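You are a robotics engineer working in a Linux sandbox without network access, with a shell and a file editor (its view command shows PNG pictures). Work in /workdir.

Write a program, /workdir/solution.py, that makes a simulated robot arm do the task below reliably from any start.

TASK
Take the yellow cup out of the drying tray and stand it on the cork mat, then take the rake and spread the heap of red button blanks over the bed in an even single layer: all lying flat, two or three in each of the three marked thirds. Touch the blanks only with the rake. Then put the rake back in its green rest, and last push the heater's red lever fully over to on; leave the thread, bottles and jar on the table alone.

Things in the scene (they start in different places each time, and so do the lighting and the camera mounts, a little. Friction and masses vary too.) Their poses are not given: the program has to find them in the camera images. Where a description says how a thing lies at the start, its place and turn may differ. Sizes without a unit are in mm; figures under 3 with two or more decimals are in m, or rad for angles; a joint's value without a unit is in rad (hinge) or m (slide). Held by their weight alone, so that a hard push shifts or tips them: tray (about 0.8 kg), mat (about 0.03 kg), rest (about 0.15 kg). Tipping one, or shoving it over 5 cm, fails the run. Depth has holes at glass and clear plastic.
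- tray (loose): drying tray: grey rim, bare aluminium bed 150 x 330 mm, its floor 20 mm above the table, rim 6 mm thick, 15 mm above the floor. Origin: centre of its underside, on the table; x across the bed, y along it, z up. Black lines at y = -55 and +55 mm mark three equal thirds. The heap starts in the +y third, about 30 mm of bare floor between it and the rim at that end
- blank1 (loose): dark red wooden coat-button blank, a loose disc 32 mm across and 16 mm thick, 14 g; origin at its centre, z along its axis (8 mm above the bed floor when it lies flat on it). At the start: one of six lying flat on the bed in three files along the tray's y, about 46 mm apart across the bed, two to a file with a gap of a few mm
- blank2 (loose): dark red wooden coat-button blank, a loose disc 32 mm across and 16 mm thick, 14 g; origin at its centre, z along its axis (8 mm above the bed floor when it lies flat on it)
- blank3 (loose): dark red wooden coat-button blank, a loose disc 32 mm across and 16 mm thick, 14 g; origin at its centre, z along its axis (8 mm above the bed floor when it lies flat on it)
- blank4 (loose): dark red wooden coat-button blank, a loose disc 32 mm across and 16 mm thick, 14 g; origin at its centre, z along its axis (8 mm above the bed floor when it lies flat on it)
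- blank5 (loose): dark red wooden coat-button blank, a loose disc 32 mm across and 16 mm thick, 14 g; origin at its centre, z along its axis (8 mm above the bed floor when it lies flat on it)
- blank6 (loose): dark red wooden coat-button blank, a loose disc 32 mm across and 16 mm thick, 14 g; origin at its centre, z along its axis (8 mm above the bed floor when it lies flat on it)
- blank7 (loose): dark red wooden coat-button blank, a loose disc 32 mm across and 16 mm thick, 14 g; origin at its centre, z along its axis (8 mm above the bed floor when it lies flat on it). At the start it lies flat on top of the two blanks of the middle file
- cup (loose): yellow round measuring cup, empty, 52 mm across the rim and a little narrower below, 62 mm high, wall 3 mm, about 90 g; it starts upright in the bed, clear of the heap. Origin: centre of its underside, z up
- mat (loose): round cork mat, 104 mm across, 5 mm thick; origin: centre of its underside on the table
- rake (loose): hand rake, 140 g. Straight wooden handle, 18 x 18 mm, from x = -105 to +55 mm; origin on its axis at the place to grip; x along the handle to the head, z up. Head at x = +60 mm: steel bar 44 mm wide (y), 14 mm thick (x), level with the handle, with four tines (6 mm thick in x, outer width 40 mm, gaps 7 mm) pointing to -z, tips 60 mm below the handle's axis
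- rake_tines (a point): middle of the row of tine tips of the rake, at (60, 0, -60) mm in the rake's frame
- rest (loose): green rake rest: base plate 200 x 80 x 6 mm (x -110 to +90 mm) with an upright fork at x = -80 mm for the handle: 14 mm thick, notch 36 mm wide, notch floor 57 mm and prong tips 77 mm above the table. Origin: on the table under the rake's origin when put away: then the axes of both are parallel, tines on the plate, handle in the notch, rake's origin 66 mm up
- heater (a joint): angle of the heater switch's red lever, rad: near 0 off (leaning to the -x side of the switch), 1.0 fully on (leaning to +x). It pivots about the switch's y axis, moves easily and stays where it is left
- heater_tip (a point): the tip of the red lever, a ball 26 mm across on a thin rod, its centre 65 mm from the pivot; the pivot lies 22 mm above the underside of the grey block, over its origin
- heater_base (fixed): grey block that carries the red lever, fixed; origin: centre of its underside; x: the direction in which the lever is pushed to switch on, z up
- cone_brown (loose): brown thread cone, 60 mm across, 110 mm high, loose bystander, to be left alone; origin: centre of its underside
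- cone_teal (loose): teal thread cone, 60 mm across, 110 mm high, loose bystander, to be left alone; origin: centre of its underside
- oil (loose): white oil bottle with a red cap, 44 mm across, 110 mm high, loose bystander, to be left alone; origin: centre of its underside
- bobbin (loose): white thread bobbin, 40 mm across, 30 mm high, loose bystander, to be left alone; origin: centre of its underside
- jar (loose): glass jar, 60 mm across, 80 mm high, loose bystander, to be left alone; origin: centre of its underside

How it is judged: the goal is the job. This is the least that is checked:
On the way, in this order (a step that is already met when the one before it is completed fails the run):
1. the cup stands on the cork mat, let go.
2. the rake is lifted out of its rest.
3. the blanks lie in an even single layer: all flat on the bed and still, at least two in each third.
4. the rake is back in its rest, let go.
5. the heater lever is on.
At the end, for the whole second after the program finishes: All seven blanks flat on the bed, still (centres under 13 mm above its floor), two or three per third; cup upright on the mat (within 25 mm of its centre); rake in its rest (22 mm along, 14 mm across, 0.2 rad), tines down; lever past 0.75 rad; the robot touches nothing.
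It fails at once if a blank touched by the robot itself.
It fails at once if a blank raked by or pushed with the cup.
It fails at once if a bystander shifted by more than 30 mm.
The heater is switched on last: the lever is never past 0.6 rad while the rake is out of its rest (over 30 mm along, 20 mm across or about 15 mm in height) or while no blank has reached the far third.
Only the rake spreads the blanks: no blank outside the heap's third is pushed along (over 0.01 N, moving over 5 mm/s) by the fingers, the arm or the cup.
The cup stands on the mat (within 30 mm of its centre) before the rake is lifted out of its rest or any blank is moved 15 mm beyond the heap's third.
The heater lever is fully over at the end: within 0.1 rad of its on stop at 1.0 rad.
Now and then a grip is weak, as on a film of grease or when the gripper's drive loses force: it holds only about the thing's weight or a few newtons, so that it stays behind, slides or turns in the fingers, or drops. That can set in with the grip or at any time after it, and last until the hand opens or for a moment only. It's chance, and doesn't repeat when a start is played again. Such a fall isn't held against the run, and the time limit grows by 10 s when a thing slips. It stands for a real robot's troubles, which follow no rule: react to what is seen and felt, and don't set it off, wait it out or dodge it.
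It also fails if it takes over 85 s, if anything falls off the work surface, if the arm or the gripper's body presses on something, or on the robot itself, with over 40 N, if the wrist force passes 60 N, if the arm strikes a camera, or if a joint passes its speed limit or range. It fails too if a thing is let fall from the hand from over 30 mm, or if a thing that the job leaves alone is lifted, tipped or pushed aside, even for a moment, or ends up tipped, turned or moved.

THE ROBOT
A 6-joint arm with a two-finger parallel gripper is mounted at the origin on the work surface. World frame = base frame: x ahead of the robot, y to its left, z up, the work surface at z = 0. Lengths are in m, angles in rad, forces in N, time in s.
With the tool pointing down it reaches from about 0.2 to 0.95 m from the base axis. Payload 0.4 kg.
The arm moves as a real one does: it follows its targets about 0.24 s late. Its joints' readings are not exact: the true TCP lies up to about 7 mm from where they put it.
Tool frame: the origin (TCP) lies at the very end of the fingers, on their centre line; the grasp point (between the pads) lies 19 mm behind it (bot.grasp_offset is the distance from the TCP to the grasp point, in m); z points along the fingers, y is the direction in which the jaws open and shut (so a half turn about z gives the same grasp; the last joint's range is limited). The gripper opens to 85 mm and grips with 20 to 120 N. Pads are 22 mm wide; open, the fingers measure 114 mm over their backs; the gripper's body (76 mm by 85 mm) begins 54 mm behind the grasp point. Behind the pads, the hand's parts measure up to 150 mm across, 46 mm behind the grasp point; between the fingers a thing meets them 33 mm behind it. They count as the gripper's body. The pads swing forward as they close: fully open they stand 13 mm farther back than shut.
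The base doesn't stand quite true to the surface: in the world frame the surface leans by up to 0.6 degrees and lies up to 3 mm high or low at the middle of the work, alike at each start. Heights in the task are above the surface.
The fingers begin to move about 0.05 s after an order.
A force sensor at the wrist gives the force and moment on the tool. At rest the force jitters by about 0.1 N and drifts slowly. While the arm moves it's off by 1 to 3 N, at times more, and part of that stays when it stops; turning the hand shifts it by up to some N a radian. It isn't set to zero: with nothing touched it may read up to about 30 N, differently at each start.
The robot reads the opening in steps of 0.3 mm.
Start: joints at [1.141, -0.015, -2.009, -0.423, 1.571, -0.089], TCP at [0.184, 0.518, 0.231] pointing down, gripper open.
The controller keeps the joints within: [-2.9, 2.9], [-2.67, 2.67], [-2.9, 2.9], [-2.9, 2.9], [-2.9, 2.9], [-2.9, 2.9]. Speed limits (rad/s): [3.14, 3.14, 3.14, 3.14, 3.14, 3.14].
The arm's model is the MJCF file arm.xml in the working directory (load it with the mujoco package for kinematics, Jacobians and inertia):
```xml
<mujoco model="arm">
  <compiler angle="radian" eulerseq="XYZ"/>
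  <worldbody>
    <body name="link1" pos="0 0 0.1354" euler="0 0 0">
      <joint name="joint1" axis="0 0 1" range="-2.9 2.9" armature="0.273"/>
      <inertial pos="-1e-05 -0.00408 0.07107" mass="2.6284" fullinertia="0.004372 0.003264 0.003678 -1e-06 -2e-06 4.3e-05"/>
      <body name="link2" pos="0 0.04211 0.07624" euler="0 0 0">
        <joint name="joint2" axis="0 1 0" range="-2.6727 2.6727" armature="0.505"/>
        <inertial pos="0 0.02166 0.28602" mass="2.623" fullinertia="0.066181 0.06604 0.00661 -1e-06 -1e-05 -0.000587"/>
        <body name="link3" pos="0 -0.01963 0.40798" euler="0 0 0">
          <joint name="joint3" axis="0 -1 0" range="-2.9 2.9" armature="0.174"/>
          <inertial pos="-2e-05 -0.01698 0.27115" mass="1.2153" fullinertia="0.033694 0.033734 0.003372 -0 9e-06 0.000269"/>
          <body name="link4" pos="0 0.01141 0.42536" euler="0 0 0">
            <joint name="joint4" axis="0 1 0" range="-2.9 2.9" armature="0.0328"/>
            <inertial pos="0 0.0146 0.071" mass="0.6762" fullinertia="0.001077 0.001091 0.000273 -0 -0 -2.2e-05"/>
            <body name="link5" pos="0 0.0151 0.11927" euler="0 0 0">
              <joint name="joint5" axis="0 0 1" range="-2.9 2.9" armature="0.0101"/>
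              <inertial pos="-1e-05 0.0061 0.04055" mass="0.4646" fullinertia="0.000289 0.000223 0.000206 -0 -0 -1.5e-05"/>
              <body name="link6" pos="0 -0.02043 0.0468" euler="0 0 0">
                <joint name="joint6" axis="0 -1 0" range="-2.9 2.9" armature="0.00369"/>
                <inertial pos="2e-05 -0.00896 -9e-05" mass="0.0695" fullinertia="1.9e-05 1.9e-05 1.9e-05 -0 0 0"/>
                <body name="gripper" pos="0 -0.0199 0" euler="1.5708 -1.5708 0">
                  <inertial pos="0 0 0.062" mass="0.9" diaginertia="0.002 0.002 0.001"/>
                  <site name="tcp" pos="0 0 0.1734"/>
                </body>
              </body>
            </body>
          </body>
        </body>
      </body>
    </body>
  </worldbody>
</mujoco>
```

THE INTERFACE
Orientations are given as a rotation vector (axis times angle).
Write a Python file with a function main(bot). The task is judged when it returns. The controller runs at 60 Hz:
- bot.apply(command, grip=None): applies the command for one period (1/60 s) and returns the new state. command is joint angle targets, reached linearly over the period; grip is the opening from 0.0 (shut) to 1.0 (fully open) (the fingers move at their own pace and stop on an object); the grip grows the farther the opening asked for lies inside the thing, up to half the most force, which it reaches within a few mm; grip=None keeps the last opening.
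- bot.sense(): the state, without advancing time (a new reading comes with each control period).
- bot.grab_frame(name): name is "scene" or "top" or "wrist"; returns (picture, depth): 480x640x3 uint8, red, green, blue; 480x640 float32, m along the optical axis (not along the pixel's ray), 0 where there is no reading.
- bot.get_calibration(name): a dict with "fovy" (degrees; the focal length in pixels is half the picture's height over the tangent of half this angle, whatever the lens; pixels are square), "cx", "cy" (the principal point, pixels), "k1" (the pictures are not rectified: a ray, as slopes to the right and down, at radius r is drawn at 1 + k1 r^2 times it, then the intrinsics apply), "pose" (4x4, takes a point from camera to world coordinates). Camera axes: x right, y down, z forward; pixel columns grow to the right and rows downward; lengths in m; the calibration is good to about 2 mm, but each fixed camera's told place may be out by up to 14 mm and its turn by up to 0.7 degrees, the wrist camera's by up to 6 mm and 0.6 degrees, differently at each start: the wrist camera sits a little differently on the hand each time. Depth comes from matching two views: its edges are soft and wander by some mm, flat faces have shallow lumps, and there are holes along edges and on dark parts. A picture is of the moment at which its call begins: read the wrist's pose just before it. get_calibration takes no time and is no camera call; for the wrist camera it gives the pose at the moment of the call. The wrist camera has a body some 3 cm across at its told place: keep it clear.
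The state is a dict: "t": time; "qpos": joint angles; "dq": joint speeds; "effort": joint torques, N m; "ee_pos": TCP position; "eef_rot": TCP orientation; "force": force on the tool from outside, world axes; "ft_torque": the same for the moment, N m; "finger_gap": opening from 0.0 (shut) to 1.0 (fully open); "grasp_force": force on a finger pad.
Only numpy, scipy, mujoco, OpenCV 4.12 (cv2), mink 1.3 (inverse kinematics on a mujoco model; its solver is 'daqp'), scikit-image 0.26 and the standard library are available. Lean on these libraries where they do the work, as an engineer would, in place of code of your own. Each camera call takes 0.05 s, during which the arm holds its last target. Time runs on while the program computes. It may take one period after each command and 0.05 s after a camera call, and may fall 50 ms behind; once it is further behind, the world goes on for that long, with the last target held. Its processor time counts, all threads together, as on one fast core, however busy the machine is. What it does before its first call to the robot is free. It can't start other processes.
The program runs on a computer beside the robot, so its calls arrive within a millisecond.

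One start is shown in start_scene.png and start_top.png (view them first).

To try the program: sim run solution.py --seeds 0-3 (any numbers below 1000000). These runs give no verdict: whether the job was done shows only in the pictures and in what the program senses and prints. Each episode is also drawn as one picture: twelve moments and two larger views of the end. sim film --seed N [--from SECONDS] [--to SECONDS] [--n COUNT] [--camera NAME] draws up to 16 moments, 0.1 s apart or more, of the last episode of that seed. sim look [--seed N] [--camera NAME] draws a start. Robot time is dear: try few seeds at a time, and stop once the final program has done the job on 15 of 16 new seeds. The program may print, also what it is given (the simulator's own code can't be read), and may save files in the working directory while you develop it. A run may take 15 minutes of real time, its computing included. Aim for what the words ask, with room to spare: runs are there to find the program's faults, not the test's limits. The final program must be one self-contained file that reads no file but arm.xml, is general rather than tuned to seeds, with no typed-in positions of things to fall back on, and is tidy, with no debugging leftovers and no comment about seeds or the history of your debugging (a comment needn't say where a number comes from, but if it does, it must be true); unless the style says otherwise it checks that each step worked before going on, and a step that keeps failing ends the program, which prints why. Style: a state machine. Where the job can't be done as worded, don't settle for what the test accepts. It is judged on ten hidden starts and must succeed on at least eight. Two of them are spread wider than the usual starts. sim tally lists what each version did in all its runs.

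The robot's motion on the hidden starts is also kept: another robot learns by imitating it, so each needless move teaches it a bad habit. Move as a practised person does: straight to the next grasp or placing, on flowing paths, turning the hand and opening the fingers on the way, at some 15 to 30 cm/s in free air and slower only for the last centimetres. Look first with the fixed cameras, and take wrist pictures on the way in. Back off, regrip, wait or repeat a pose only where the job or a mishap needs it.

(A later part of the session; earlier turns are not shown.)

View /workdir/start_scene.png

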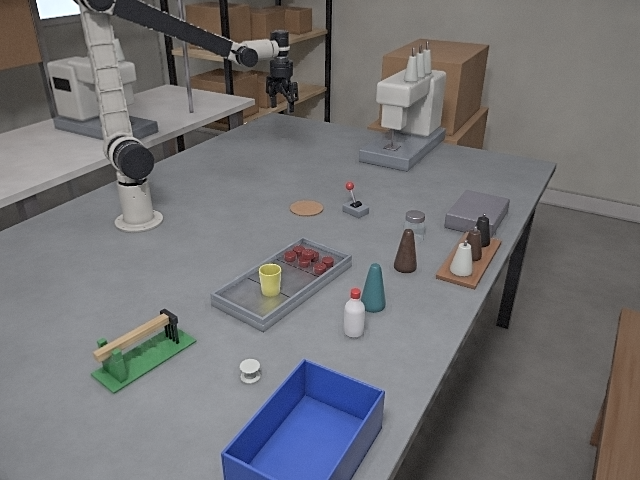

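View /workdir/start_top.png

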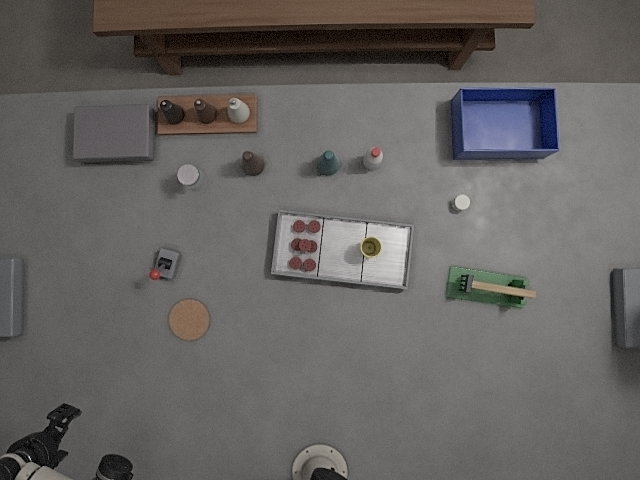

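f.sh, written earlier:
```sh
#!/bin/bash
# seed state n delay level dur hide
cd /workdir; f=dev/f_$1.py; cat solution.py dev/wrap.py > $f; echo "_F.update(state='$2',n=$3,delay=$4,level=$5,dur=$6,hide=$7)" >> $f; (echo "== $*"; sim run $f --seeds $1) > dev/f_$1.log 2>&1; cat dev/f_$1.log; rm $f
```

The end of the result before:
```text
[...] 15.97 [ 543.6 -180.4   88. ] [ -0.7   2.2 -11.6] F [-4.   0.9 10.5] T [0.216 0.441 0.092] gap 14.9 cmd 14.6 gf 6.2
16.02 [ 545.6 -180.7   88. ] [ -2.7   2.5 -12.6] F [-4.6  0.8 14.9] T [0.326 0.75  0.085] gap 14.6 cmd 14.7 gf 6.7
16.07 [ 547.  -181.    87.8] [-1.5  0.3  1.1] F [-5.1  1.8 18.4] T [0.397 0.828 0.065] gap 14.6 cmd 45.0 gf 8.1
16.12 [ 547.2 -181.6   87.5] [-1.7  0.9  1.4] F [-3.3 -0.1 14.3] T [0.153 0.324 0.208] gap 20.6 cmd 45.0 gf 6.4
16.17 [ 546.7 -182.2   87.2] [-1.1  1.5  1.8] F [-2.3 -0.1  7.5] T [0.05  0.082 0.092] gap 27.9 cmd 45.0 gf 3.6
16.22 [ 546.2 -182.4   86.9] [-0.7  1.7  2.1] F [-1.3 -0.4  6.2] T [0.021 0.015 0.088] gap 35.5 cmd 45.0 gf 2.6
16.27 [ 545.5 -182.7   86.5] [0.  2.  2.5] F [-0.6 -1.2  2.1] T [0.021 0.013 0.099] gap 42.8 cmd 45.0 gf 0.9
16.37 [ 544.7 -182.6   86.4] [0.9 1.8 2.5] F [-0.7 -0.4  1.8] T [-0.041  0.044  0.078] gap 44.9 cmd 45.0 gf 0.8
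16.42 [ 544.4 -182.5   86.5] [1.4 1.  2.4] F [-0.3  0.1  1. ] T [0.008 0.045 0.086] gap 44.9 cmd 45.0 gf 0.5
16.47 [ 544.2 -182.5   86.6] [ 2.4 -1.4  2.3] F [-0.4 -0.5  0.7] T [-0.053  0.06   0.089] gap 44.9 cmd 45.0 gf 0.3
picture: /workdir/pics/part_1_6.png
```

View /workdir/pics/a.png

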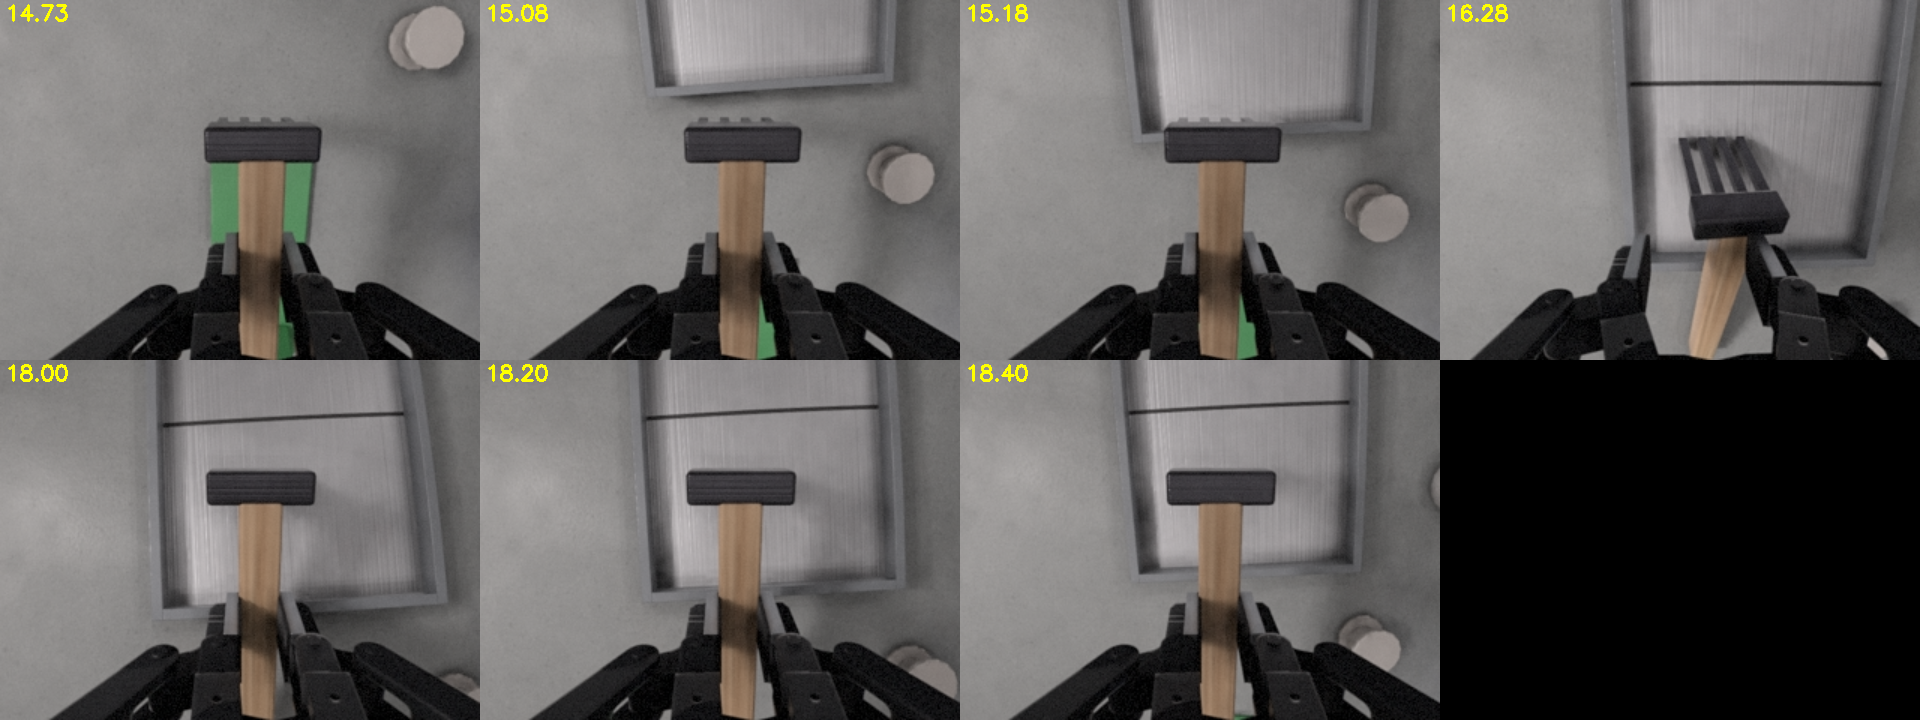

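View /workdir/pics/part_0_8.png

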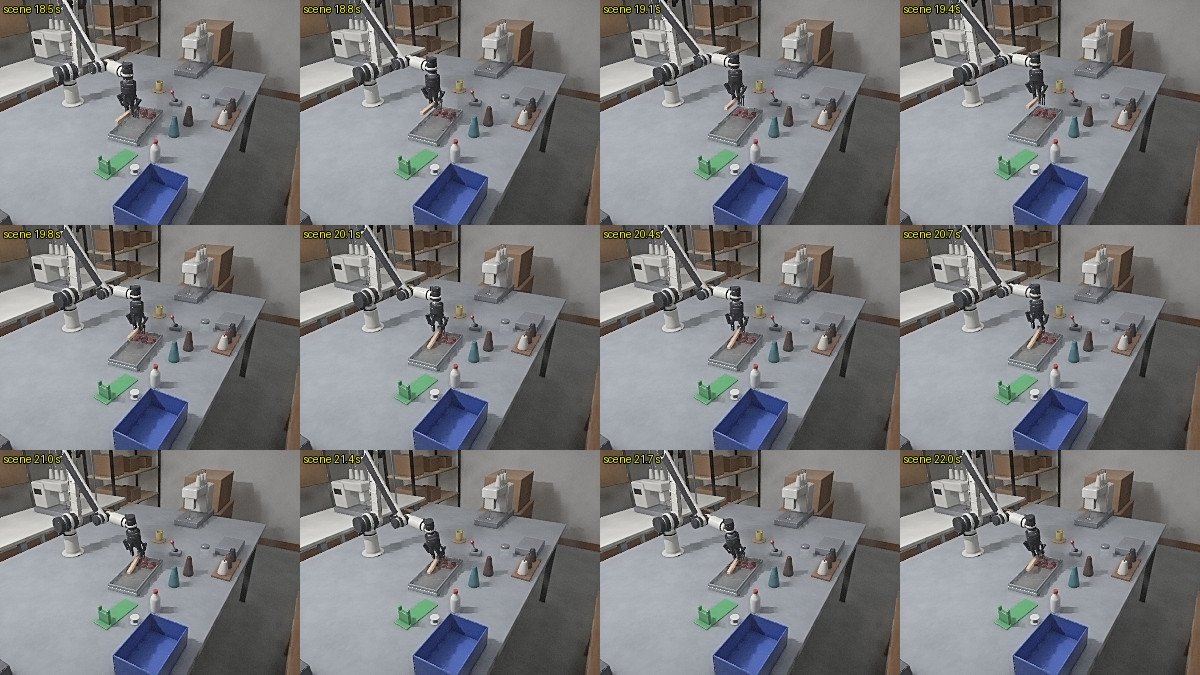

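```bash
cd /workdir; cat > dev/gf.py <<'E'
from off import *
import os
for f in (sys.argv[1:] or sorted(os.path.basename(x)[:-4] for x in glob.glob('/workdir/data/r*.pkl'))):
    log,fr=load(f);o=[];last=0;prev=None
    for i,(s,c,g) in enumerate(log):
        w=[l[0]['grasp_force'] for l in log[i:i+4]]
        if abs(s['grasp_force']-last)>6 and (np.ptp(w)<3 or s['grasp_force']==min(l[0]['grasp_force'] for l in log[max(0,i-5):i+6])) and g>0: last=s['grasp_force'];o.append('%.1f:%d/%.1f'%(s['t'],last,s['finger_gap']*85))
    print(f,*o)
E
python3 dev/gf.py; sed -n '/^class Job/,/---- the start/p' solution.py
```

```text
r24777_125
r24852_920 3.9:61/48.7 6.8:2/50.1 11.5:60/16.8 11.8:5/17.9
r24934_857 4.0:61/48.7 6.9:2/50.1 11.6:60/16.8 27.2:1/18.1
r24946_858 4.5:62/49.8 7.8:0/53.1 12.5:60/16.8 27.0:0/18.1
r25310_211
r25805_177 4.1:63/49.5 7.4:0/52.8 12.0:60/16.8 26.3:0/18.4
r25805_178 4.5:62/49.8 8.0:0/53.1 12.9:60/17.1 26.7:0/18.4
r25807_179 4.6:62/49.8 8.0:0/53.3 12.6:58/17.1 26.6:0/18.4
r25810_180 4.2:63/49.5 7.2:0/52.8 12.2:60/16.8 28.4:0/18.1
r26070_276 4.4:60/49.0 8.7:0/52.3 13.7:60/16.5 14.2:42/17.1 15.2:10/17.6 15.3:1/17.9 16.1:8/14.6 16.2:2/37.9 17.6:60/16.0 30.1:0/19.5
r26076_279 4.0:62/49.8 7.1:0/53.1 11.5:60/16.8 11.8:6/17.9 13.2:0/19.2 14.0:60/16.8 18.3:24/17.6 18.6:0/17.9 20.1:61/16.8 31.6:2/18.1
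r26091_280 4.5:62/49.8 5.6:44/50.1 6.0:17/50.9 6.1:10/51.4 6.2:4/51.7 9.5:62/49.3 12.1:0/52.5 16.9:60/16.8 18.8:13/17.6 18.9:64/16.5 20.0:0/20.0 21.5:60/16.0 32.7:0/19.5
r26096_275 4.2:62/49.8 4.8:48/48.7 4.9:21/49.5 6.5:0/50.9 7.2:61/48.7 10.2:1/50.1 14.4:61/16.8 15.0:0/18.1 17.9:61/16.5 31.1:0/20.0
class Job:
    """Each state is a method that does one step, checks it, and returns the next state."""

    def __init__(self, bot):
        self.arm = Arm(bot)
        self.top, self.wrist = Camera(bot, "top", 1), Camera(bot, "wrist", 2)
        self.table = 0.0            # its height, as last seen from the wrist
        self.check_load = None      # while a thing is held: checks it in each wrist picture
        self.on_slip = None         # the state that answers a Slip
        self.gripped = None         # the rake's frame in the hand's, when it was gripped
        self.held = None            # the same, as last seen
        self.sag = 0.0              # how far the thing in the hand has sunk
        self.rest = None            # the rake's frame when it is put away
        self.stroke = None
        self.spread_done = False
        self.tries = Counter()

    def run(self):
        state = self.look
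        while state:
            try:
                state = state()
            except Slip as slip:
                self.arm.halt()
                self.arm.guard = None
                state = self.retry(self.on_slip, str(slip), most=4)

    def retry(self, state, why, most=3):
        self.tries[state.__name__] += 1
        if self.tries[state.__name__] > most:
            raise Failure(f"{why}, and {most} tries at {state.__name__} did not mend it")
        print(f"{self.arm.clock:.1f} s: {why}; going to {state.__name__}")
        return state

    # ---- shared moves and checks

    def picture(self):
        hand = self.arm.frame
        picture = self.wrist.take()
        picture.hide_hand(hand)
        self.table = picture.table_z(picture.place[:2, 3])
        if self.check_load:
            trouble = self.check_load(picture, hand)
            if trouble and self.arm.guard:
                raise Slip(trouble)
        return picture

    def check_cup(self, picture, hand):
        cup = picture.xyz[picture.yellow & picture.between(0.012, 0.3) & picture.near(hand[:2, 3], 0.04)]
        top = np.percentile(cup[:, 2], 98) - hand[2, 3] if len(cup) > 200 else 0.0
        self.sag = np.clip(CUP_GRIP_DEPTH - top, 0.0, CUP_GRIP_DEPTH)
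        return "the cup has slid in the fingers" if self.sag > 0.008 else None

    def check_rake(self, picture, hand):
        rake = find_rake(picture, hand @ self.gripped, slack=0.015)
        if rake is None:
            self.sag = 0.03
            return "the rake is not seen in the fingers"
        self.held = np.linalg.inv(hand) @ rake
        moved = transform(self.held, TINES) - transform(self.gripped, TINES)
        self.sag = max(0.0, moved[2])
        return "the rake has moved in the fingers" if np.linalg.norm(moved) > 0.008 else None

    def travel(self, goal, load=EMPTY_HAND):
        """Leave the present course for a flowing path to the goal: up as needed, across, and down."""
        arm = self.arm
        arm.ease_off()
        safe = self.table + self.obstacles.safe_height(arm.goal, goal, load)
        if safe > arm.goal[2] + 0.006:
            arm.move(raised(arm.goal, safe), 0.2, overlap=np.inf)
        lifting = any(map(arm.is_lift, arm.moves))
        height = safe if safe > goal[2] + 0.006 else goal[2]
        arm.move(raised(goal, height), overlap=0.3 if lifting else np.inf, ramp=0.45)
        if height > goal[2]:
            arm.move(goal, 0.2, overlap=0.3)

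    def sight(self, find, ahead):
        """Look for a thing from `ahead` metres before the goal onwards; mind the load until then."""
        arm = self.arm
        while self.check_load and arm.time_left > 0.6:
            arm.wait(0.35)
            self.picture()
        for reach in (ahead, ahead / 3, 0.003):
            arm.run(lambda: arm.within(reach) and abs(arm.pose[2] - arm.goal[2]) < 0.03 + reach)
            found = find(self.picture())
            if found is not None:
                return found
        return None

    def descend(self, goal, clear):
        """Line up over the goal, no lower than `clear` unless already in line, and go down to it."""
        arm = self.arm
        if all(distance(hand, goal) < 0.007 and abs(hand[3] - goal[3]) < 0.15 for hand in (arm.pose, arm.goal)):
            arm.steer(goal, BRISK)
            return
        if arm.pose[2] < clear - 0.01:
            arm.move(raised(arm.goal, clear), BRISK, overlap=np.inf)
            arm.move(raised(goal, clear), BRISK, overlap=0.15)
        else:
            arm.steer(raised(goal, max(clear, arm.goal[2])))
        arm.move(goal, BRISK, overlap=0.35)

    def set_down(self, down, opening):
        """Lower the thing in the hand, slowly for the last stretch, and let go once it stands."""
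        arm = self.arm
        early = down[2] + self.sag + 0.007
        if arm.goal[2] > early:
            arm.move(raised(down, early), BRISK, overlap=0.35)
        arm.move(raised(down, down[2] - 0.001), SLOW, overlap=0.15, ramp=0.15)
        arm.run(lambda: arm.within(0.01) and arm.pose[2] < early + 0.005)
        arm.feel(UP, 4.0)
        self.let_go(opening)

    def let_go(self, opening):
        self.check_load = None
        self.arm.open_to(opening)

    def lift(self, height):
        self.arm.move(raised(self.arm.goal, max(height, self.arm.goal[2] + 0.001)), 0.2, overlap=np.inf)

    def search(self, locate):
        """Find a lost thing with the top camera, drawing the arm aside if it hides it."""
        arm = self.arm
        self.lift(self.table + 0.14)
        arm.run_to_last(0.2)
        try:
            return locate(self.top.take())
        except Failure:
            aside = arm_heading(arm.goal) + 0.5
            self.travel(pose(direction(aside) * 0.38, self.table + 0.16, arm.goal[3]))
            arm.settle(0.03)
            return locate(self.top.take())

    # ---- the start
```

```bash
cd /workdir; PYTHONPATH=dev python3 - <<'E'
from ed import *
between('    def close_on(self','    def open_to(','''    def close_on(self, width):
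        """Grip a thing this wide, and guard the grip from then on."""
        self.opening = width - 0.014
        gaps = []

        def stopped():
            gaps.append(self.gap)
            return len(gaps) > 9 and abs(gaps[-5] - gaps[-1]) < 0.0004

        self.run(stopped, 1.5)
        if self.gap > width + 0.007:
            raise Slip("the fingers did not close on it squarely")
        self.guard_grip(width)

    def guard_grip(self, width, least=FIRM_GRIP):
        forces = deque([np.inf], maxlen=3)

        def guard():
            forces.append(self.state["grasp_force"])
            if not self.holds(width):
                raise Slip("the fingers are empty")
            if max(forces) < least:
                raise Slip("the grip is weak")

        self.guard = guard

    def holds(self, width, least=0.0):
        return self.gap > width - 0.004 and self.state["grasp_force"] >= least

''')
rep("CUP_RADIUS, CUP_HEIGHT = 0.026, 0.062","CUP_RADIUS, CUP_HEIGHT, CUP_WIDTH = 0.026, 0.062, 0.050     # the width is as the pads read it")
rep("arm.close_on(2 * CUP_RADIUS - 0.002)","arm.close_on(CUP_WIDTH)")
rep('''                self.arm.halt()
                self.arm.guard = None
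                state = self.retry(self.on_slip, str(slip), most=4)''','''                target = self.arm.target()
                self.arm.halt(raised(target, max(target[2], self.arm.pose[2])))
                self.arm.guard = self.check_load = None
                state = self.retry(self.on_slip, str(slip), most=6)''')
rep('''    def halt(self, hand=None):
        """Drop the queued moves and hold `hand`, or else the present target."""
        self.origin, self.moves = self.target() if hand is None else hand, []''','''    def halt(self, hand):
        """Drop the queued moves and hold this pose."""
        self.origin, self.moves = hand, []''')
between('    def picture(self):','    def check_cup','''    def picture(self):
        hand = self.arm.frame
        picture = self.wrist.take()
        picture.hide_hand(hand)
        self.table = picture.table_z(picture.place[:2, 3])
        trouble = self.check_load and self.check_load(picture)
        if trouble:
            raise Slip(trouble)
        return picture

''')
rep('''    def check_cup(self, picture, hand):
''','''    def check_cup(self, picture):
        hand = picture.hand
''')
rep('''    def check_rake(self, picture, hand):
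''','''    def check_rake(self, picture):
        hand = picture.hand
''')
rep('''        local = cv2.transform(self.xyz, np.linalg.inv(hand)[:3])
        fingers''','''        self.hand = hand
        local = cv2.transform(self.xyz, np.linalg.inv(hand)[:3])
        fingers''')
rep('''        if all(distance(hand, goal) < 0.007 and abs(hand[3] - goal[3]) < 0.15 for hand in (arm.pose, arm.goal)):
''','''        offsets = [np.r_[(hand - goal)[:2] @ turn(goal[3]), hand[3] - goal[3]] for hand in (arm.pose, arm.goal)]
        if (np.abs(offsets) < [0.02, 0.007, 0.15]).all():
''')
between('''        """After a slip: stand the cup''','''        self.cup = arm.pose[:2]''','''        """After a slip: go on if all is well again, else stand the cup nearby and take a fresh grip."""
        arm = self.arm
        trouble = self.check_cup(self.picture())
        if not trouble and arm.holds(CUP_WIDTH, FIRM_GRIP):
            arm.guard_grip(CUP_WIDTH)
            self.check_load = self.check_cup
            return self.place_cup
        if arm.holds(CUP_WIDTH):
            down = min(self.places_for_cup(), key=lambda place: distance(place, arm.goal))
            self.lay_aside(down, CUP_WIDTH, WITH_CUP, MAX_OPENING)
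        else:
            self.let_go(MAX_OPENING)
            arm.settle(0.01)
''')
between('''        """After a slip: lay the rake''','''        rake = find_rake(self.picture(), guess)''','''        """After a slip: go on if all is well again, else lay the rake nearby and take a fresh grip."""
        arm = self.arm
        trouble = self.check_rake(self.picture())
        self.held = self.gripped
        guess = pose_to_frame(arm.goal) @ self.held
        if not trouble and arm.holds(HANDLE, FIRM_GRIP):
            arm.guard_grip(HANDLE)
            self.rake, self.check_load = guess, self.check_rake
            return self.lift_rake
        if arm.holds(HANDLE):
            tines = transform(guess, TINES)
            guess = min(self.places_for_rake(tines), key=lambda place: distance(transform(place, TINES), tines))
            self.lay_aside(self.hand_for(guess), HANDLE, WITH_RAKE, RAKE_OPENING)
            arm.wait(0.15)
        else:
            self.let_go(RAKE_OPENING)
            arm.settle(0.01)
            guess[2, 3] = self.table + 0.055
''')
rep('''    def let_go(self''','''    def lay_aside(self, down, width, load, opening):
        """Set down a thing that is held badly, stopping if it drops on the way."""
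        self.arm.guard_grip(width, least=0.1)
        if distance(down, self.arm.goal) > 0.02:
            self.travel(raised(down, down[2] + self.sag + 0.02), load)
        self.set_down(down, opening)

    def let_go(self''')
rep('''        if box_distance(here, BED_HALF - TINES_HALF) < 0 and tines[2] < self.bed.floor + BLANK_THICK:
            yield self.rake_over_bed(here, 0.0)
        for xy in itertools.product(np.arange(-0.04, 0.041, 0.02), np.arange(-0.07, 0.15, 0.015)):
            if box_distance(spots - xy, TINES_HALF).min(initial=1.0) > BLANK_RADIUS + 0.005:
                yield self.rake_over_bed(np.array(xy), 0.0)
''','''        if box_distance(here, BED_HALF - TINES_HALF) < 0 and tines[2] < self.bed.floor + BLANK_THICK:
            yield self.rake_over_bed(here, 0.0)
        grid = self.bed.cells[15:-15:3, 10:-8:3].reshape(-1, 2)
        room = box_distance(grid[:, None] - spots, TINES_HALF).min(axis=1, initial=1.0)
        bare = grid[room > BLANK_RADIUS + 0.005]
        if len(bare):
            yield self.rake_over_bed(bare[distance(bare, here).argmin()], 0.0)
''')
rep("grid = self.bed.cells[15:-15:3, 10:-8:3].reshape(-1, 2)","grid = self.bed.cells[box_distance(self.bed.cells, BED_HALF - TINES_HALF) < -0.01][::5]")
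rep('''        if arm.holds(CUP_WIDTH):
''','''        if arm.holds(CUP_WIDTH, 0.1):
''')
rep('''        if arm.holds(HANDLE):
''','''        if arm.holds(HANDLE, 0.1):
''')
s=None
import ed
ed.s=ed.s.replace("CUP_WIDTH, 0.1)","CUP_WIDTH, LEAST_GRIP)").replace("HANDLE, 0.1)","HANDLE, LEAST_GRIP)").replace("least=0.1)","LEAST_GRIP)").replace("FIRM_GRIP = 25.0            # N; a good grip reads about 60","FIRM_GRIP, LEAST_GRIP = 25.0, 0.1   # N on a pad; a good grip reads about 60")
rep('''            if not self.holds(width):
                raise Slip("the fingers are empty")
            if max(forces) < least:''','''            if not self.holds(width, 0.0) or max(forces) < LEAST_GRIP:
                raise Slip("the fingers are empty")
            if max(forces) < least:''')
rep("def holds(self, width, least=0.0)","def holds(self, width, least)")
save()
E
dev/f.sh 10 survey 1 0.7 0 99 0 & dev/f.sh 11 survey 2 0.9 0 99 0 & dev/f.sh 12 place_cup 1 1.2 0 99 0 & dev/f.sh 13 return_rake 1 0.8 0 99 0 & wait
```

```text
== 12 place_cup 1 1.2 0 99 0
seed 12: ran (13.8 s, 0.05 s of it while the program computed)
  peaks (forces smoothed over 0.04 s; joint_speed as a share of its limit): {'wrist_N': 5.09, 'joint_speed': 0.22}
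  printed:
      FAULT at 5.27 [0.5   0.104 0.106]
    5.4 s: the grip is weak; going to save_cup
    7.2 s: no upright cup is seen there; going to seek_cup
    9.8 s: no upright cup is seen there; going to seek_cup
    Stopped: no upright cup is seen there, and 2 tries at seek_cup did not mend it.
    approach_tray 0.0, take_cup 2.1, grip_cup 2.6, place_cup 4.1, save_cup 5.4, seek_cup 5.7, take_cup 6.0, seek_cup 7.2, take_cup 8.5, seek_cup 9.8, take_cup 11.0
    done at 12.4 /workdir/data/r26223_511.pkl
seed 12 drawn, picture: /workdir/pics/film_33_12.png
1 run
== 10 survey 1 0.7 0 99 0
seed 10: ran (15.51 s, 0.06 s of it while the program computed)
  peaks (forces smoothed over 0.04 s; joint_speed as a share of its limit): {'wrist_N': 3.89, 'joint_speed': 0.19}
  printed:
      FAULT at 13.69 [ 0.55  -0.379  0.114]
    13.8 s: the fingers are empty; going to save_rake
    Stopped: the rake lies on its side, and a grip from above cannot turn its tines down.
    approach_tray 0.0, take_cup 2.8, grip_cup 3.2, place_cup 4.6, leave_cup 8.0, take_rake 8.3, grip_rake 11.3, lift_rake 12.7, survey 12.9, save_rake 13.8, grip_rake 14.1
    done at 14.1 /workdir/data/r26224_503.pkl
seed 10 drawn, picture: /workdir/pics/film_31_10.png
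1 run
== 11 survey 2 0.9 0 99 0
seed 11: ran (19.45 s, 0.05 s of it while the program computed)
  peaks (forces smoothed over 0.04 s; joint_speed as a share of its limit): {'wrist_N': 5.72, 'joint_speed': 0.22}
  printed:
      14.3 stroke [[-46, 146], [-39, 106], [-36, -66]] 0.006 flat [[-48, 116], [48, 114], [44, 78], [-43, 80], [0, 114], [1, 78]] proud [([4.0, 93.0], None)]
      FAULT at 17.65 [0.532 0.07  0.123]
    17.7 s: the fingers are empty; going to save_rake
    Stopped: the rake lies on its side, and a grip from above cannot turn its tines down.
    approach_tray 0.0, take_cup 2.8, grip_cup 2.8, place_cup 4.3, leave_cup 6.8, take_rake 7.2, grip_rake 10.0, lift_rake 11.3, survey 11.6, survey 16.7, save_rake 17.7, grip_rake 18.0
    done at 18.1 /workdir/data/r26241_505.pkl
seed 11 drawn, picture: /workdir/pics/film_32_11.png
1 run
== 13 return_rake 1 0.8 0 99 0
seed 13: ran (25.65 s, 0.05 s of it while the program computed)
  peaks (forces smoothed over 0.04 s; joint_speed as a share of its limit): {'wrist_N': 4.22, 'joint_speed': 0.26}
  printed:
      14.4 stroke [[-46, 146], [-41, 106], [-37, -66]] 0.006 flat [[-48, 116], [46, 80], [44, 115], [-42, 78], [-2, 114], [0, 78]] proud [([6.0, 93.0], None)]
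      18.0 stroke [[5, 134], [5, 14]] 0.0215 flat [[44, 114], [-52, -84], [48, 80], [-3, 113], [0, 76], [-32, -116]] proud [([5.0, 92.0], None)]
      20.5 stroke [[50, 145], [50, 39]] 0.006 flat [[-2, 114], [-52, -82], [11, 32], [47, 80], [44, 115], [0, 78], [-32, -116]] proud []
      23.0 return [[-52, -84], [-20, -84], [54, -12], [44, 18], [12, 31], [0, 76], [-2, 114]]
      FAULT at 23.85 [ 0.524 -0.298  0.117]
    23.9 s: the grip is weak; going to save_rake
    Stopped: the rake lies on its side, and a grip from above cannot turn its tines down.
    approach_tray 0.0, take_cup 2.4, grip_cup 2.8, place_cup 4.3, leave_cup 7.6, take_rake 8.0, grip_rake 10.6, lift_rake 11.9, survey 12.2, survey 16.8, survey 19.5, survey 22.2, save_rake 23.9, grip_rake 24.2
    done at 24.2 /workdir/data/r26243_507.pkl
seed 13 drawn, picture: /workdir/pics/film_34_13.png
1 run
```

```bash
cd /workdir; python3 -c "
import cv2,numpy as np
cv2.imwrite('pics/a.png',np.vstack([cv2.imread('pics/film_%s.png'%k)[675:] for k in ('33_12','31_10','32_11','34_13')]))"
```

View /workdir/pics/a.png

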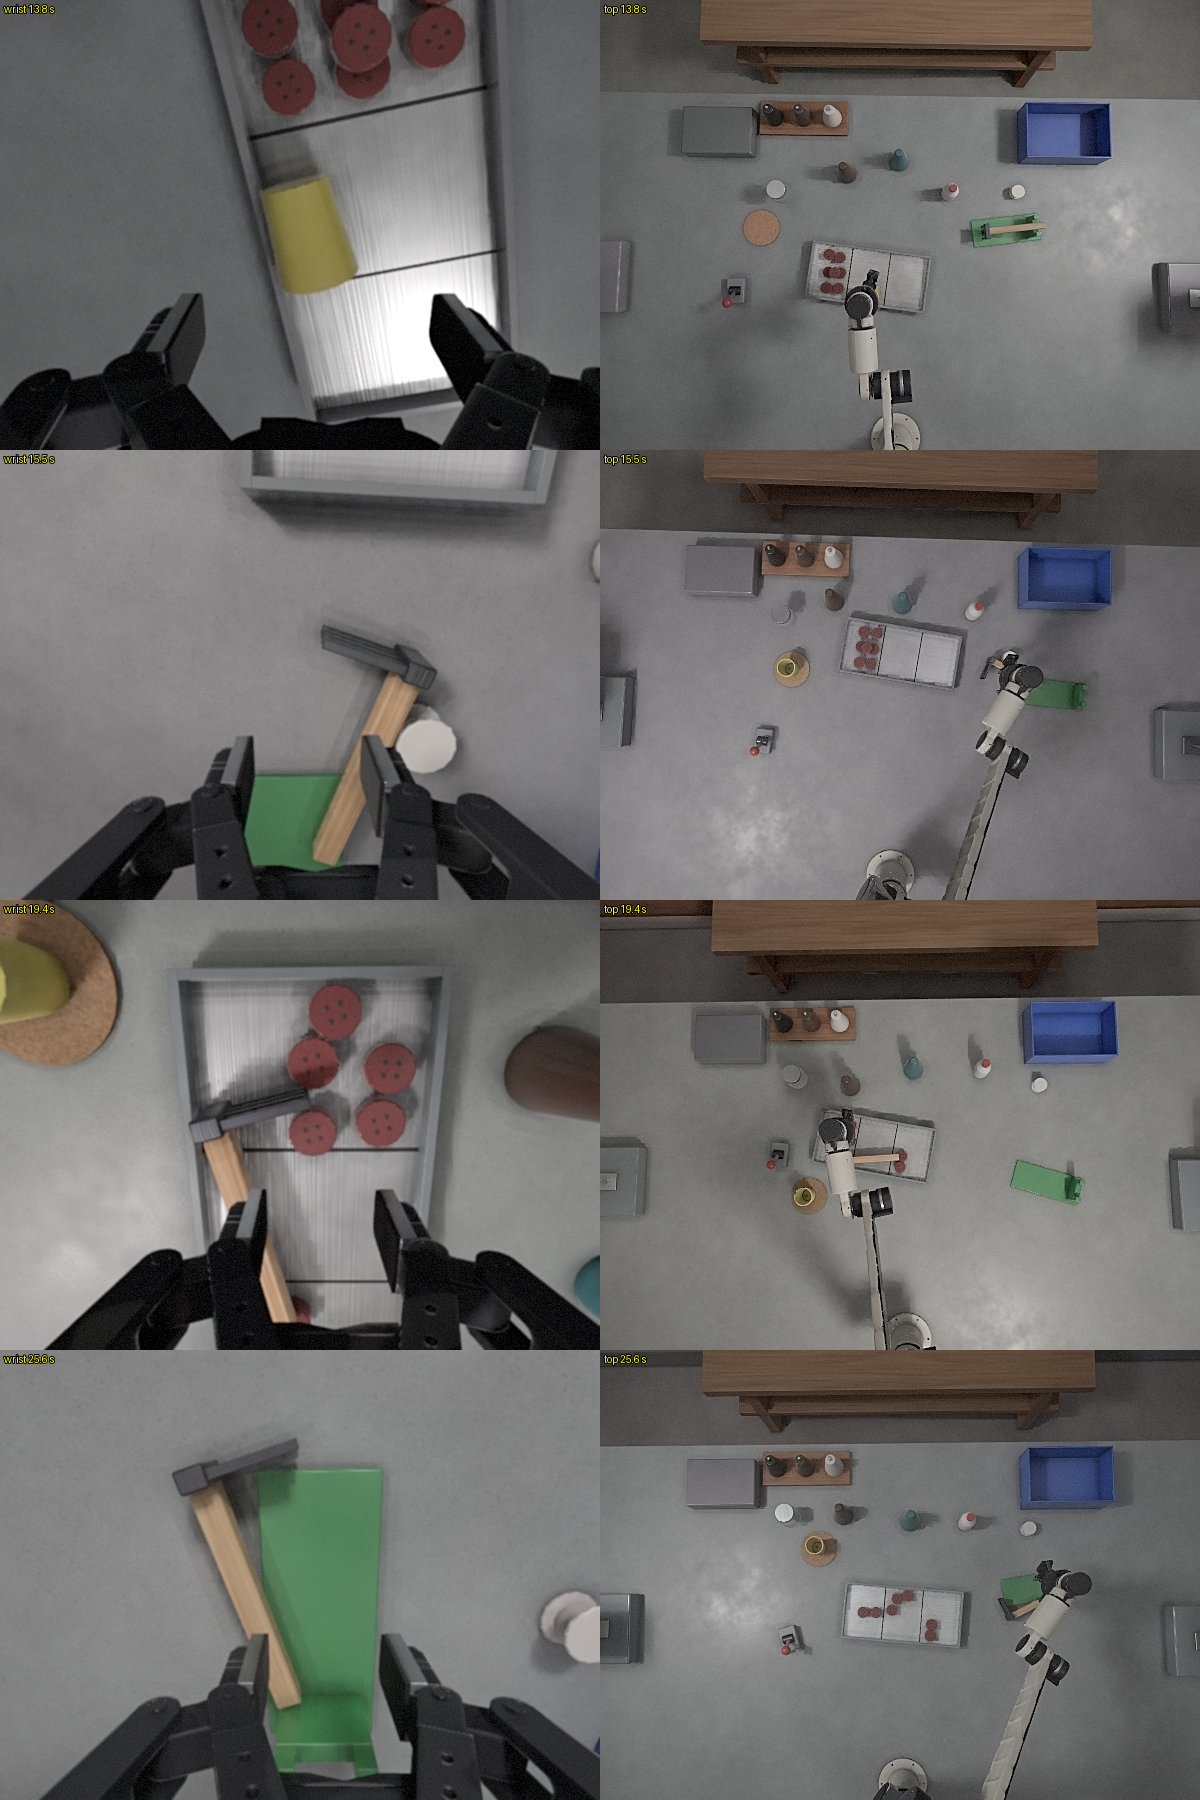

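```bash
cd /workdir; cp solution.py dev/v_before_standup.py; PYTHONPATH=dev python3 - <<'E'
from ed import *
rep('''UP = np.array''','''# The hand behind the pads, the wrist and the camera, as spheres in the hand's frame: (x, y, z, radius).
HAND_SPHERES = np.array([(0, -0.05, -0.065, 0.022), (0, 0.05, -0.065, 0.022), (0, -0.045, -0.095, 0.024),
                         (0, 0.045, -0.095, 0.024), (0, 0, -0.105, 0.045), (0, 0, -0.15, 0.045),
                         (0, 0, -0.195, 0.048), (0.045, 0, -0.15, 0.028), (0.077, 0, -0.143, 0.028)])
JOINT_RADIUS = 0.06

UP = np.array''')
rep('''        self.task.set_target(mink.SE3.from_matrix(pose_to_frame(hand)))
        for _ in range(2):
            change = mink.solve_ik(self.joints, [self.task], 1.0, "daqp", 1e-7, limits=self.limits)
            self.joints.integrate_inplace(change, 1.0)
''','''        self.solve(self.joints, hand, 2)
''')
rep('''    def step(self):''','''    def solve(self, joints, hand, rounds):
        self.task.set_target(mink.SE3.from_matrix(pose_to_frame(hand)))
        for _ in range(rounds):
            change = mink.solve_ik(joints, [self.task], 1.0, "daqp", 1e-7, limits=self.limits)
            joints.integrate_inplace(change * min(1.0, 0.4 / (np.abs(change).max() + 1e-9)), 1.0)

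    def forearm_end(self, hand):
        """Where the fourth joint is when the hand has this pose; None if the pose is out of reach."""
        swing = arm_heading(hand)
        if abs(hand[3] - swing) > WRIST_TURN:
            return None
        joints = mink.Configuration(ARM_MODEL, np.r_[swing, self.joints.q[1:5], np.clip(swing - hand[3], -2.8, 2.8)])
        self.solve(joints, hand, 10)
        reached = np.linalg.norm(self.task.compute_error(joints)) < 0.002
        return joints.data.body("link4").xpos.copy() if reached else None

    def step(self):''')
rep("self.opening = width - 0.014","self.opening = max(0.0, width - 0.014)")
rep('''def find_mat(''','''def find_fallen_cup(picture, near):
    """The frame of a cup on its side (z from its base to its rim, y up), or None."""
    patches = picture.blobs(picture.yellow & picture.smooth() & picture.between(0.012, 0.1) & picture.near(near, 0.1), 500)
    if not patches:
        return None
    points = picture.xyz[patches[0]].astype(float)
    points = points[points[:, 2] > points[:, 2].max() - CUP_RADIUS]
    middle, _, degrees = cv2.minAreaRect(np.float32(points[:, :2] * 1000))
    offsets = points[:, :2] - np.array(middle) / 1000
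    # The back of the cup is arched across its axis, and rises along it towards the wider end.
    axes = [direction(np.radians(degrees + quarter)) for quarter in (0, 90)]
    fits = [np.polyfit(offsets @ axis, points[:, 2], 2) for axis in axes]
    along = int(np.argmax([fit[0] for fit in fits]))
    if fits[1 - along][0] > -10 or np.ptp(offsets @ axes[along]) < 0.8 * CUP_HEIGHT:
        return None
    z = np.r_[axes[along] * np.sign(fits[along][1]), 0]
    centre = np.r_[np.array(middle) / 1000, np.percentile(points[:, 2], 99) - CUP_RADIUS - 0.002]
    return frame(np.c_[np.cross(UP, z), UP, z], centre - z * CUP_HEIGHT / 2)


def find_mat(''')
rep('''def find_rest(''','''def with_roll(picture, rake):
    """The handle looks the same from each side: turn the frame over if the tines lie beside it."""
    beside = [picture.in_box(rake @ frame(np.eye(3), [TINES[0], side * 0.042, 0.018]), [0.009, 0.016, 0.016])
              for side in (-1, 1)]
    counts = [(box & picture.valid & ~picture.coloured & (picture.value < 110)).sum() for box in beside]
    if transform(rake, TINES)[2] > picture.table_z(rake[:, 3]) - 0.008 and max(counts) < 40:
        return rake
    return rake @ frame(Rotation.from_euler("x", np.pi / 2 * np.sign(counts[1] - counts[0] + 0.5)).as_matrix(), 0)


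def find_rest(''')
rep('''    return fit_handle(picture.xyz[patches[0]].astype(float), guess[:3, 0], guess[:3, 2]) if patches else None''','''    return fit_handle(picture.xyz[patches[0]].astype(float), guess[:3, 0], guess[:3, 2]) if patches else None''')
between('''        middle = points.mean(0)
        steel''','''    raise Failure("the rake is not in sight")''','''        middle = points.mean(0)[:2]
        steel = picture.between(0.008, 0.12) & ~picture.green & (picture.value < 0.55 * np.median(picture.value[patch]))
        ends = [(middle + way * np.percentile((points[:, :2] - middle) @ way, 99), way) for way in (x, -x)]
        end, x = max(ends, key=lambda end: (steel & picture.near(end[0] + 0.007 * end[1], 0.022)).sum())
        return level_frame(np.r_[end - HANDLE_FRONT * x, np.percentile(points[:, 2], 70) - HANDLE / 2], heading(x))
''')
rep('''    def roomy_yaw(''','''    def touch(self, spheres):
        """Whether any sphere (x, y, height, radius) comes near the table or a thing on it."""
        offsets = spheres[:, None, :3] - self.points
        offsets[..., 2] = np.maximum(offsets[..., 2], 0)
        return (np.minimum(np.linalg.norm(offsets, axis=-1).min(axis=1), spheres[:, 2]) < spheres[:, 3] + 0.004).any()

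    def roomy_yaw(''')
between('    def search(self','    # ---- the start','''    def search(self, locate):
        """Find a lost thing from above it, else with the top camera, drawing the arm aside if need be.
        Returns what was found and the shift that corrects it."""
        arm = self.arm
        self.let_go(MAX_OPENING)
        self.lift(self.table + 0.17)
        arm.settle(0.015)
        with suppress(Failure):
            return locate(self.picture()), np.zeros(3)
        with suppress(Failure):
            return locate(self.top.take()), self.top_error
        self.travel(pose(direction(arm_heading(arm.goal) + 0.5) * 0.38, arm.goal[2], arm.goal[3]))
        arm.settle(0.03)
        return locate(self.top.take()), self.top_error

    def fits(self, hand, opening, ground):
        """Whether the arm can take this leaning pose without touching anything."""
        corners = np.array([(x, y * (opening / 2 + 0.004), z, 0.0)
                            for x in (-PAD_HALF_WIDTH, PAD_HALF_WIDTH) for y in (-1, 1) for z in (-0.002, -0.03)])
        spheres = np.r_[corners, HAND_SPHERES]
        spheres[:, :3] = transform(pose_to_frame(hand), spheres[:, :3]) - self.table * UP
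        if spheres[:, 2].min() + self.table < ground + 0.004 or self.obstacles.touch(spheres):
            return False
        joint = self.arm.forearm_end(hand)
        return joint is not None and not self.obstacles.touch(np.r_[joint - self.table * UP, JOINT_RADIUS][None])

    def bare_spots(self, radius):
        """Places on the open table, the nearest to the hand first."""
        spots = [reach * direction(angle) for reach in (0.34, 0.42) for angle in np.arange(-0.9, 1.0, 0.15)]
        taken = np.r_[self.obstacles.points[:, :2], [self.mat, self.mat + 0.03 * unit(-self.mat)],
                      transform(self.rest_guess, np.array([[0.09, 0, 0], [0, 0, 0]]))[:, :2]]
        spots = [spot for spot in spots if distance(taken, spot).min() > radius]
        return sorted(spots, key=lambda spot: distance(spot, self.arm.goal))[:4]

    def stand_up(self, lying, spot, depths, width, places, ground):
        """Grip a fallen thing at a spot with the hand leaning one way, turn it a quarter about the jaws'
        axis (the thing's x), and set it down with the hand leaning the other way. Returns its new frame."""
        arm = self.arm
        opening = width + 0.028
        upper = np.array([0, np.sign(lying[2, 1]), 0])

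        def options():
            for depth, lean, flip in itertools.product(depths, np.radians([42, 32, 22]), (1, -1)):
                y, z = np.array([flip, 0, 0]), -np.cos(lean) * upper - np.sin(lean) * UP
                grip = frame(np.c_[np.cross(y, z), y, z], spot * (upper + [1, 0, 1]) + depth * z)
                if self.fits(frame_to_pose(lying @ grip), opening, ground):
                    yield from ((grip, place) for place in places
                                if self.fits(frame_to_pose(place @ grip), opening, self.table))

        grip, place = next(options(), (None, None))
        if grip is None:
            raise Failure("there is no room to stand the fallen thing up again")
        take, down = frame_to_pose(lying @ grip), frame_to_pose(place @ grip)
        load = [(0.0, 0.14, 0.02)]
        arm.opening = opening
        self.travel(raised(take, take[2] + 0.06), load)
        arm.move(take, 0.1, overlap=0.1)
        arm.settle()
        arm.close_on(width)
        arm.guard_grip(width, LEAST_GRIP)
        self.lift(take[2] + 0.07)
        arm.run_to_last(0.15)
        self.travel(raised(down, down[2] + 0.06), load)
        arm.run_to_last(0.2)
        self.sag = 0.008
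        self.set_down(down, opening)
        arm.wait(0.2)
        arm.move(frame_to_pose(place @ grip @ frame(np.eye(3), -0.06 * UP)), BRISK)
        arm.move(raised(arm.goal, self.table + 0.125), BRISK, overlap=0.2)
        arm.run_to_last(0.25)
        return place

''')
rep("import Counter, deque, namedtuple\n","import Counter, deque, namedtuple\nfrom contextlib import suppress\n")
rep('''        self.top_error = shift = self.bed.centre - before
''','''        shift = self.bed.centre - before
        self.top_error = np.r_[shift, self.table - self.top_table]
''')
rep("        self.rake[:3, 3] += np.r_[shift, self.table]\n","        self.rake[:3, 3] += self.top_error\n        self.rest_guess = self.rake\n")
rep("        self.obstacles = Obstacles(view)\n","        self.top_table = view.table_z(self.bed.centre)\n        self.obstacles = Obstacles(view)\n")
rep("        self.cup = self.search(locate_cup) + self.top_error\n","        cup, shift = self.search(locate_cup)\n        self.cup = cup + shift[:2]\n")
rep('''        self.rake = self.search(locate_rake)
        self.rake[:3, 3] += np.r_[self.top_error, self.table]
''','''        self.rake, shift = self.search(locate_rake)
        self.rake[:3, 3] += shift
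''')
rep('''        if cup is None:
            return self.retry(self.seek_cup, "no upright cup is seen there", most=2)
        self.cup_rim = cup
        return self.grip_cup
''','''        if cup is None:
            self.fallen_cup = find_fallen_cup(self.picture(), self.cup)
            if self.fallen_cup is None:
                return self.retry(self.seek_cup, "the cup is not seen there")
            return self.retry(self.stand_cup_up, "the cup lies on its side", most=2)
        self.cup_rim = cup
        return self.leave_cup if distance(cup, self.mat) < 0.015 else self.grip_cup
''')
rep('''    def seek_cup(self):''','''    def stand_cup_up(self):
        grounds = [np.r_[self.mat, self.table + MAT_THICK]] + [np.r_[spot, self.table] for spot in self.bare_spots(0.08)]
        places = [level_frame(ground, yaw) for ground in grounds for yaw in np.radians(np.arange(0, 360, 45))]
        in_tray = box_distance(self.bed.to_tray(self.fallen_cup[:, 3]), BED_HALF) < 0.02
        self.on_slip = self.seek_cup
        self.cup = self.stand_up(self.fallen_cup, np.array([0, 0, 0.038]), (0.013, 0.008, 0.003), CUP_WIDTH - 0.002,
                                 places, self.bed.floor if in_tray else self.table)[:2, 3]
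        return self.take_cup

    def seek_cup(self):''')
between('    def grip_pose(self):','        return frame_to_pose(self.rake @ frame(np.diag','''    def ground_under(self, point):
        """The height that the fingertips must stay above: the table's, or that of the rim and the blanks."""
        xy = self.bed.to_tray(point)
        if box_distance(xy, BED_HALF) > 0.05:
            return self.table
        stacked = (distance(self.bed.cells[self.bed.map == Bed.PROUD], xy) < 0.035).any()
        return self.bed.floor + BLANK_THICK * (2 if stacked else 1)

    def grip_pose(self):
        balance = transform(self.rake, np.array([RAKE_BALANCE, 0, 0]))
        depth = np.clip(balance[2] - self.ground_under(balance) - 0.009, 0.001, RAKE_GRIP_DEPTH)
''')
rep('''        rake = self.sight(lambda picture: find_rake(picture, self.rake), 0.05)
''','''        rake = self.sight(lambda picture: find_loose_rake(picture, self.rake), 0.05)
''')
rep('''def with_roll(picture, rake):
    """The handle looks the same from each side: turn the frame over if the tines lie beside it."""
''','''def find_loose_rake(picture, guess):
    """As find_rake, but the frame is turned over if the tines lie beside the handle."""
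    rake = find_rake(picture, guess)
    if rake is None:
        return None
''')
rep('''            self.rest = level_frame(rake[:3, 3], heading(rake[:, 0]))
        return self.grip_rake
''','''            self.rest = level_frame(rake[:3, 3], heading(rake[:, 0]))
        if rake[2, 2] < 0.5:
            return self.retry(self.stand_rake_up, "the rake lies on its side", most=2)
        return self.leave_rake if self.spread_done and put_away(rake, self.rest) else self.grip_rake
''')
rep('''        if transform(self.rake, TINES)[2] < self.table - 0.008:
            raise Failure("the rake lies on its side, and a grip from above cannot turn its tines down")
''','')
rep('''            guess[2, 3] = self.table + 0.055
        rake = find_rake(self.picture(), guess)
        if rake is None:
''','''            guess = self.rake
        rake = find_loose_rake(self.picture(), guess)
        if rake is None or rake[2, 2] < 0.5 or distance(transform(rake, TINES), transform(guess, TINES)) > 0.025:
''')
rep('''    def seek_rake(self):''','''    def stand_rake_up(self):
        """By its tines, and into its rest or else onto its tines and its tail on the open table."""
        places = [self.rest]
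        for spot, yaw in itertools.product(self.bare_spots(0.13), (1.5, 0.8, 2.2, 0.0, -0.8, -1.5)):
            axes = Rotation.from_euler("ZY", [heading(spot) + yaw, -RAKE_SLOPE]).as_matrix()
            places.append(frame(axes, np.r_[spot, self.table - (axes @ TINES)[2]]))
        self.on_slip = self.seek_rake
        self.rake = self.stand_up(self.rake, np.array([TINES[0], 0.012, -0.038]), (0.007, 0.002), 0.008,
                                  places, self.ground_under(transform(self.rake, 0.8 * TINES + [0.012, 0, 0])))
        return self.take_rake

    def seek_rake(self):''')
rep("TINES_HALF = np","RAKE_SLOPE = 0.305          # of the handle, when the rake stands on its tines and its tail\nTINES_HALF = np")
rep("self.bed.forget(*ends, 0.04)","self.bed.forget(*ends, 0.08)")
rep('''        if self.rest is None:
''','''        if self.rest is None:
            self.obstacles.cap(self.bed, FLOOR + BLANK_THICK)     # the rake hovers above the heap anyway
''')
rep('''    def safe_height(self''','''    def cap(self, bed, height):
        on_bed = box_distance(bed.to_tray(self.points), BED_HALF) < RIM_WIDTH
        self.points[on_bed, 2] = np.minimum(self.points[on_bed, 2], height)

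    def safe_height(self''')
rep("def rake_over_bed(self, xy, height, pitch=0.0):","def rake_over_bed(self, xy, height):")
rep('''Rotation.from_euler("ZY", [self.bed.yaw + np.pi / 2, pitch])''','''Rotation.from_euler("z", self.bed.yaw + np.pi / 2)''')
save()
w=open('dev/wrap.py').read()
w=w.replace("seek_rake switch_on'","seek_rake stand_rake_up stand_cup_up switch_on'")
open('dev/wrap.py','w').write(w)
E
cat > dev/t9.py <<'E'
from off import *
log,fr=load('r26223')
for n,s,c,im,d in fr[-12:-2]:
    if n=='wrist':
        p=pic(n,c,im,d);p.hide_hand(hand(s))
        try: cup=S.locate_cup(p)
        except S.Failure as e: print(e);continue
        f=S.find_fallen_cup(p,cup);print(round(s['t'],1),cup,S.find_cup(p,cup),f if f is None else (f[:3,2],f[:3,3]))
for f in ('r26224','r26241','r26243','r26070','r26091'):
  log,fr=load(f)
  for n,s,c,im,d in fr:
    if n=='wrist' and np.interp(s['t'],[l[0]['t'] for l in log],[l[2] for l in log])>.3 and s['t']>9 and s['grasp_force']<1:
        p=pic(n,c,im,d);p.hide_hand(hand(s))
        try: g=S.locate_rake(p)
        except S.Failure as e: print(f,round(s['t'],1),e);continue
        r=S.find_loose_rake(p,g);print(f,round(s['t'],1),g[:3,0],g[:3,3],r if r is None else (r[:3,0],r[:3,2],r[:3,3]))
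E
python3 dev/t9.py; python3 dev/t7.py >/dev/null; cp pics/a.png pics/b.png
```

```text
9.4 [0.4055 0.0865] None (array([-0.05  , -0.9988,  0.    ]), array([0.4073, 0.1157, 0.0514]))
9.6 [0.407 0.085] None (array([-0.044, -0.999,  0.   ]), array([0.4065, 0.1142, 0.0514]))
9.8 [0.4077 0.0839] None (array([-0.0627, -0.998 ,  0.    ]), array([0.4092, 0.1134, 0.0515]))
11.9 [0.4057 0.0868] None (array([-0.0144, -0.9999,  0.    ]), array([0.4055, 0.1157, 0.0516]))
12.1 [0.4071 0.085 ] None (array([-0.0526, -0.9986,  0.    ]), array([0.4077, 0.1143, 0.0517]))
12.3 [0.4079 0.0842] None (array([-0.0468, -0.9989,  0.    ]), array([0.4074, 0.1149, 0.0515]))
r26224 11.3 [0.0604 0.9982 0.    ] [ 0.5359 -0.4584  0.071 ] (array([ 0.0688,  0.9976, -0.0045]), array([0.0003, 0.0044, 1.    ]), array([ 0.5359, -0.4581,  0.0708]))
r26224 14.1 [0.3005 0.9538 0.    ] [ 0.5834 -0.3414  0.038 ] (array([0.2954, 0.943 , 0.1535]), array([ 0.9543, -0.2989,  0.    ]), array([ 0.5844, -0.3447,  0.0375]))
r26241 10.0 [0.267  0.9637 0.    ] [ 0.4353 -0.4166  0.0719] (array([ 0.2802,  0.9599, -0.0043]), array([0.0012, 0.0041, 1.    ]), array([ 0.4349, -0.4155,  0.0717]))
r26241 18.0 the rake is not in sight
r26243 10.6 [-0.1526  0.9883  0.    ] [ 0.5545 -0.3887  0.0768] (array([-0.1545,  0.988 ,  0.0016]), array([ 0.0002, -0.0016,  1.    ]), array([ 0.5547, -0.3884,  0.0765]))
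r26243 24.2 [-0.3396  0.9406  0.    ] [ 0.5104 -0.3701  0.0327] (array([-0.3387,  0.9402,  0.0351]), array([-0.9408, -0.3389,  0.    ]), array([ 0.5102, -0.3715,  0.0324]))
r26070 9.0 the rake is not in sight
r26070 12.4 [0.1452 0.9894 0.    ] [ 0.545  -0.452   0.0795] (array([ 0.1489,  0.9888, -0.0075]), array([0.0011, 0.0074, 1.    ]), array([ 0.5452, -0.4514,  0.0792]))
r26070 30.4 [0.1721 0.9851 0.    ] [ 0.5432 -0.4582  0.0792] (array([ 0.1779,  0.984 , -0.0065]), array([0.0012, 0.0064, 1.    ]), array([ 0.5432, -0.4579,  0.0789]))
r26091 12.4 the rake is not in sight
r26091 15.6 [0.1182 0.993  0.    ] [ 0.6113 -0.3443  0.0751] (array([ 0.1188,  0.9929, -0.0046]), array([0.0005, 0.0046, 1.    ]), array([ 0.6111, -0.3435,  0.0749]))
r26091 20.2 [-0.1035  0.9946  0.    ] [0.478  0.0126 0.074 ] (array([-0.0965,  0.9505,  0.2955]), array([ 0.0298, -0.294 ,  0.9554]), array([0.4775, 0.0181, 0.0659]))
r26091 33.0 the rake is not in sight
```

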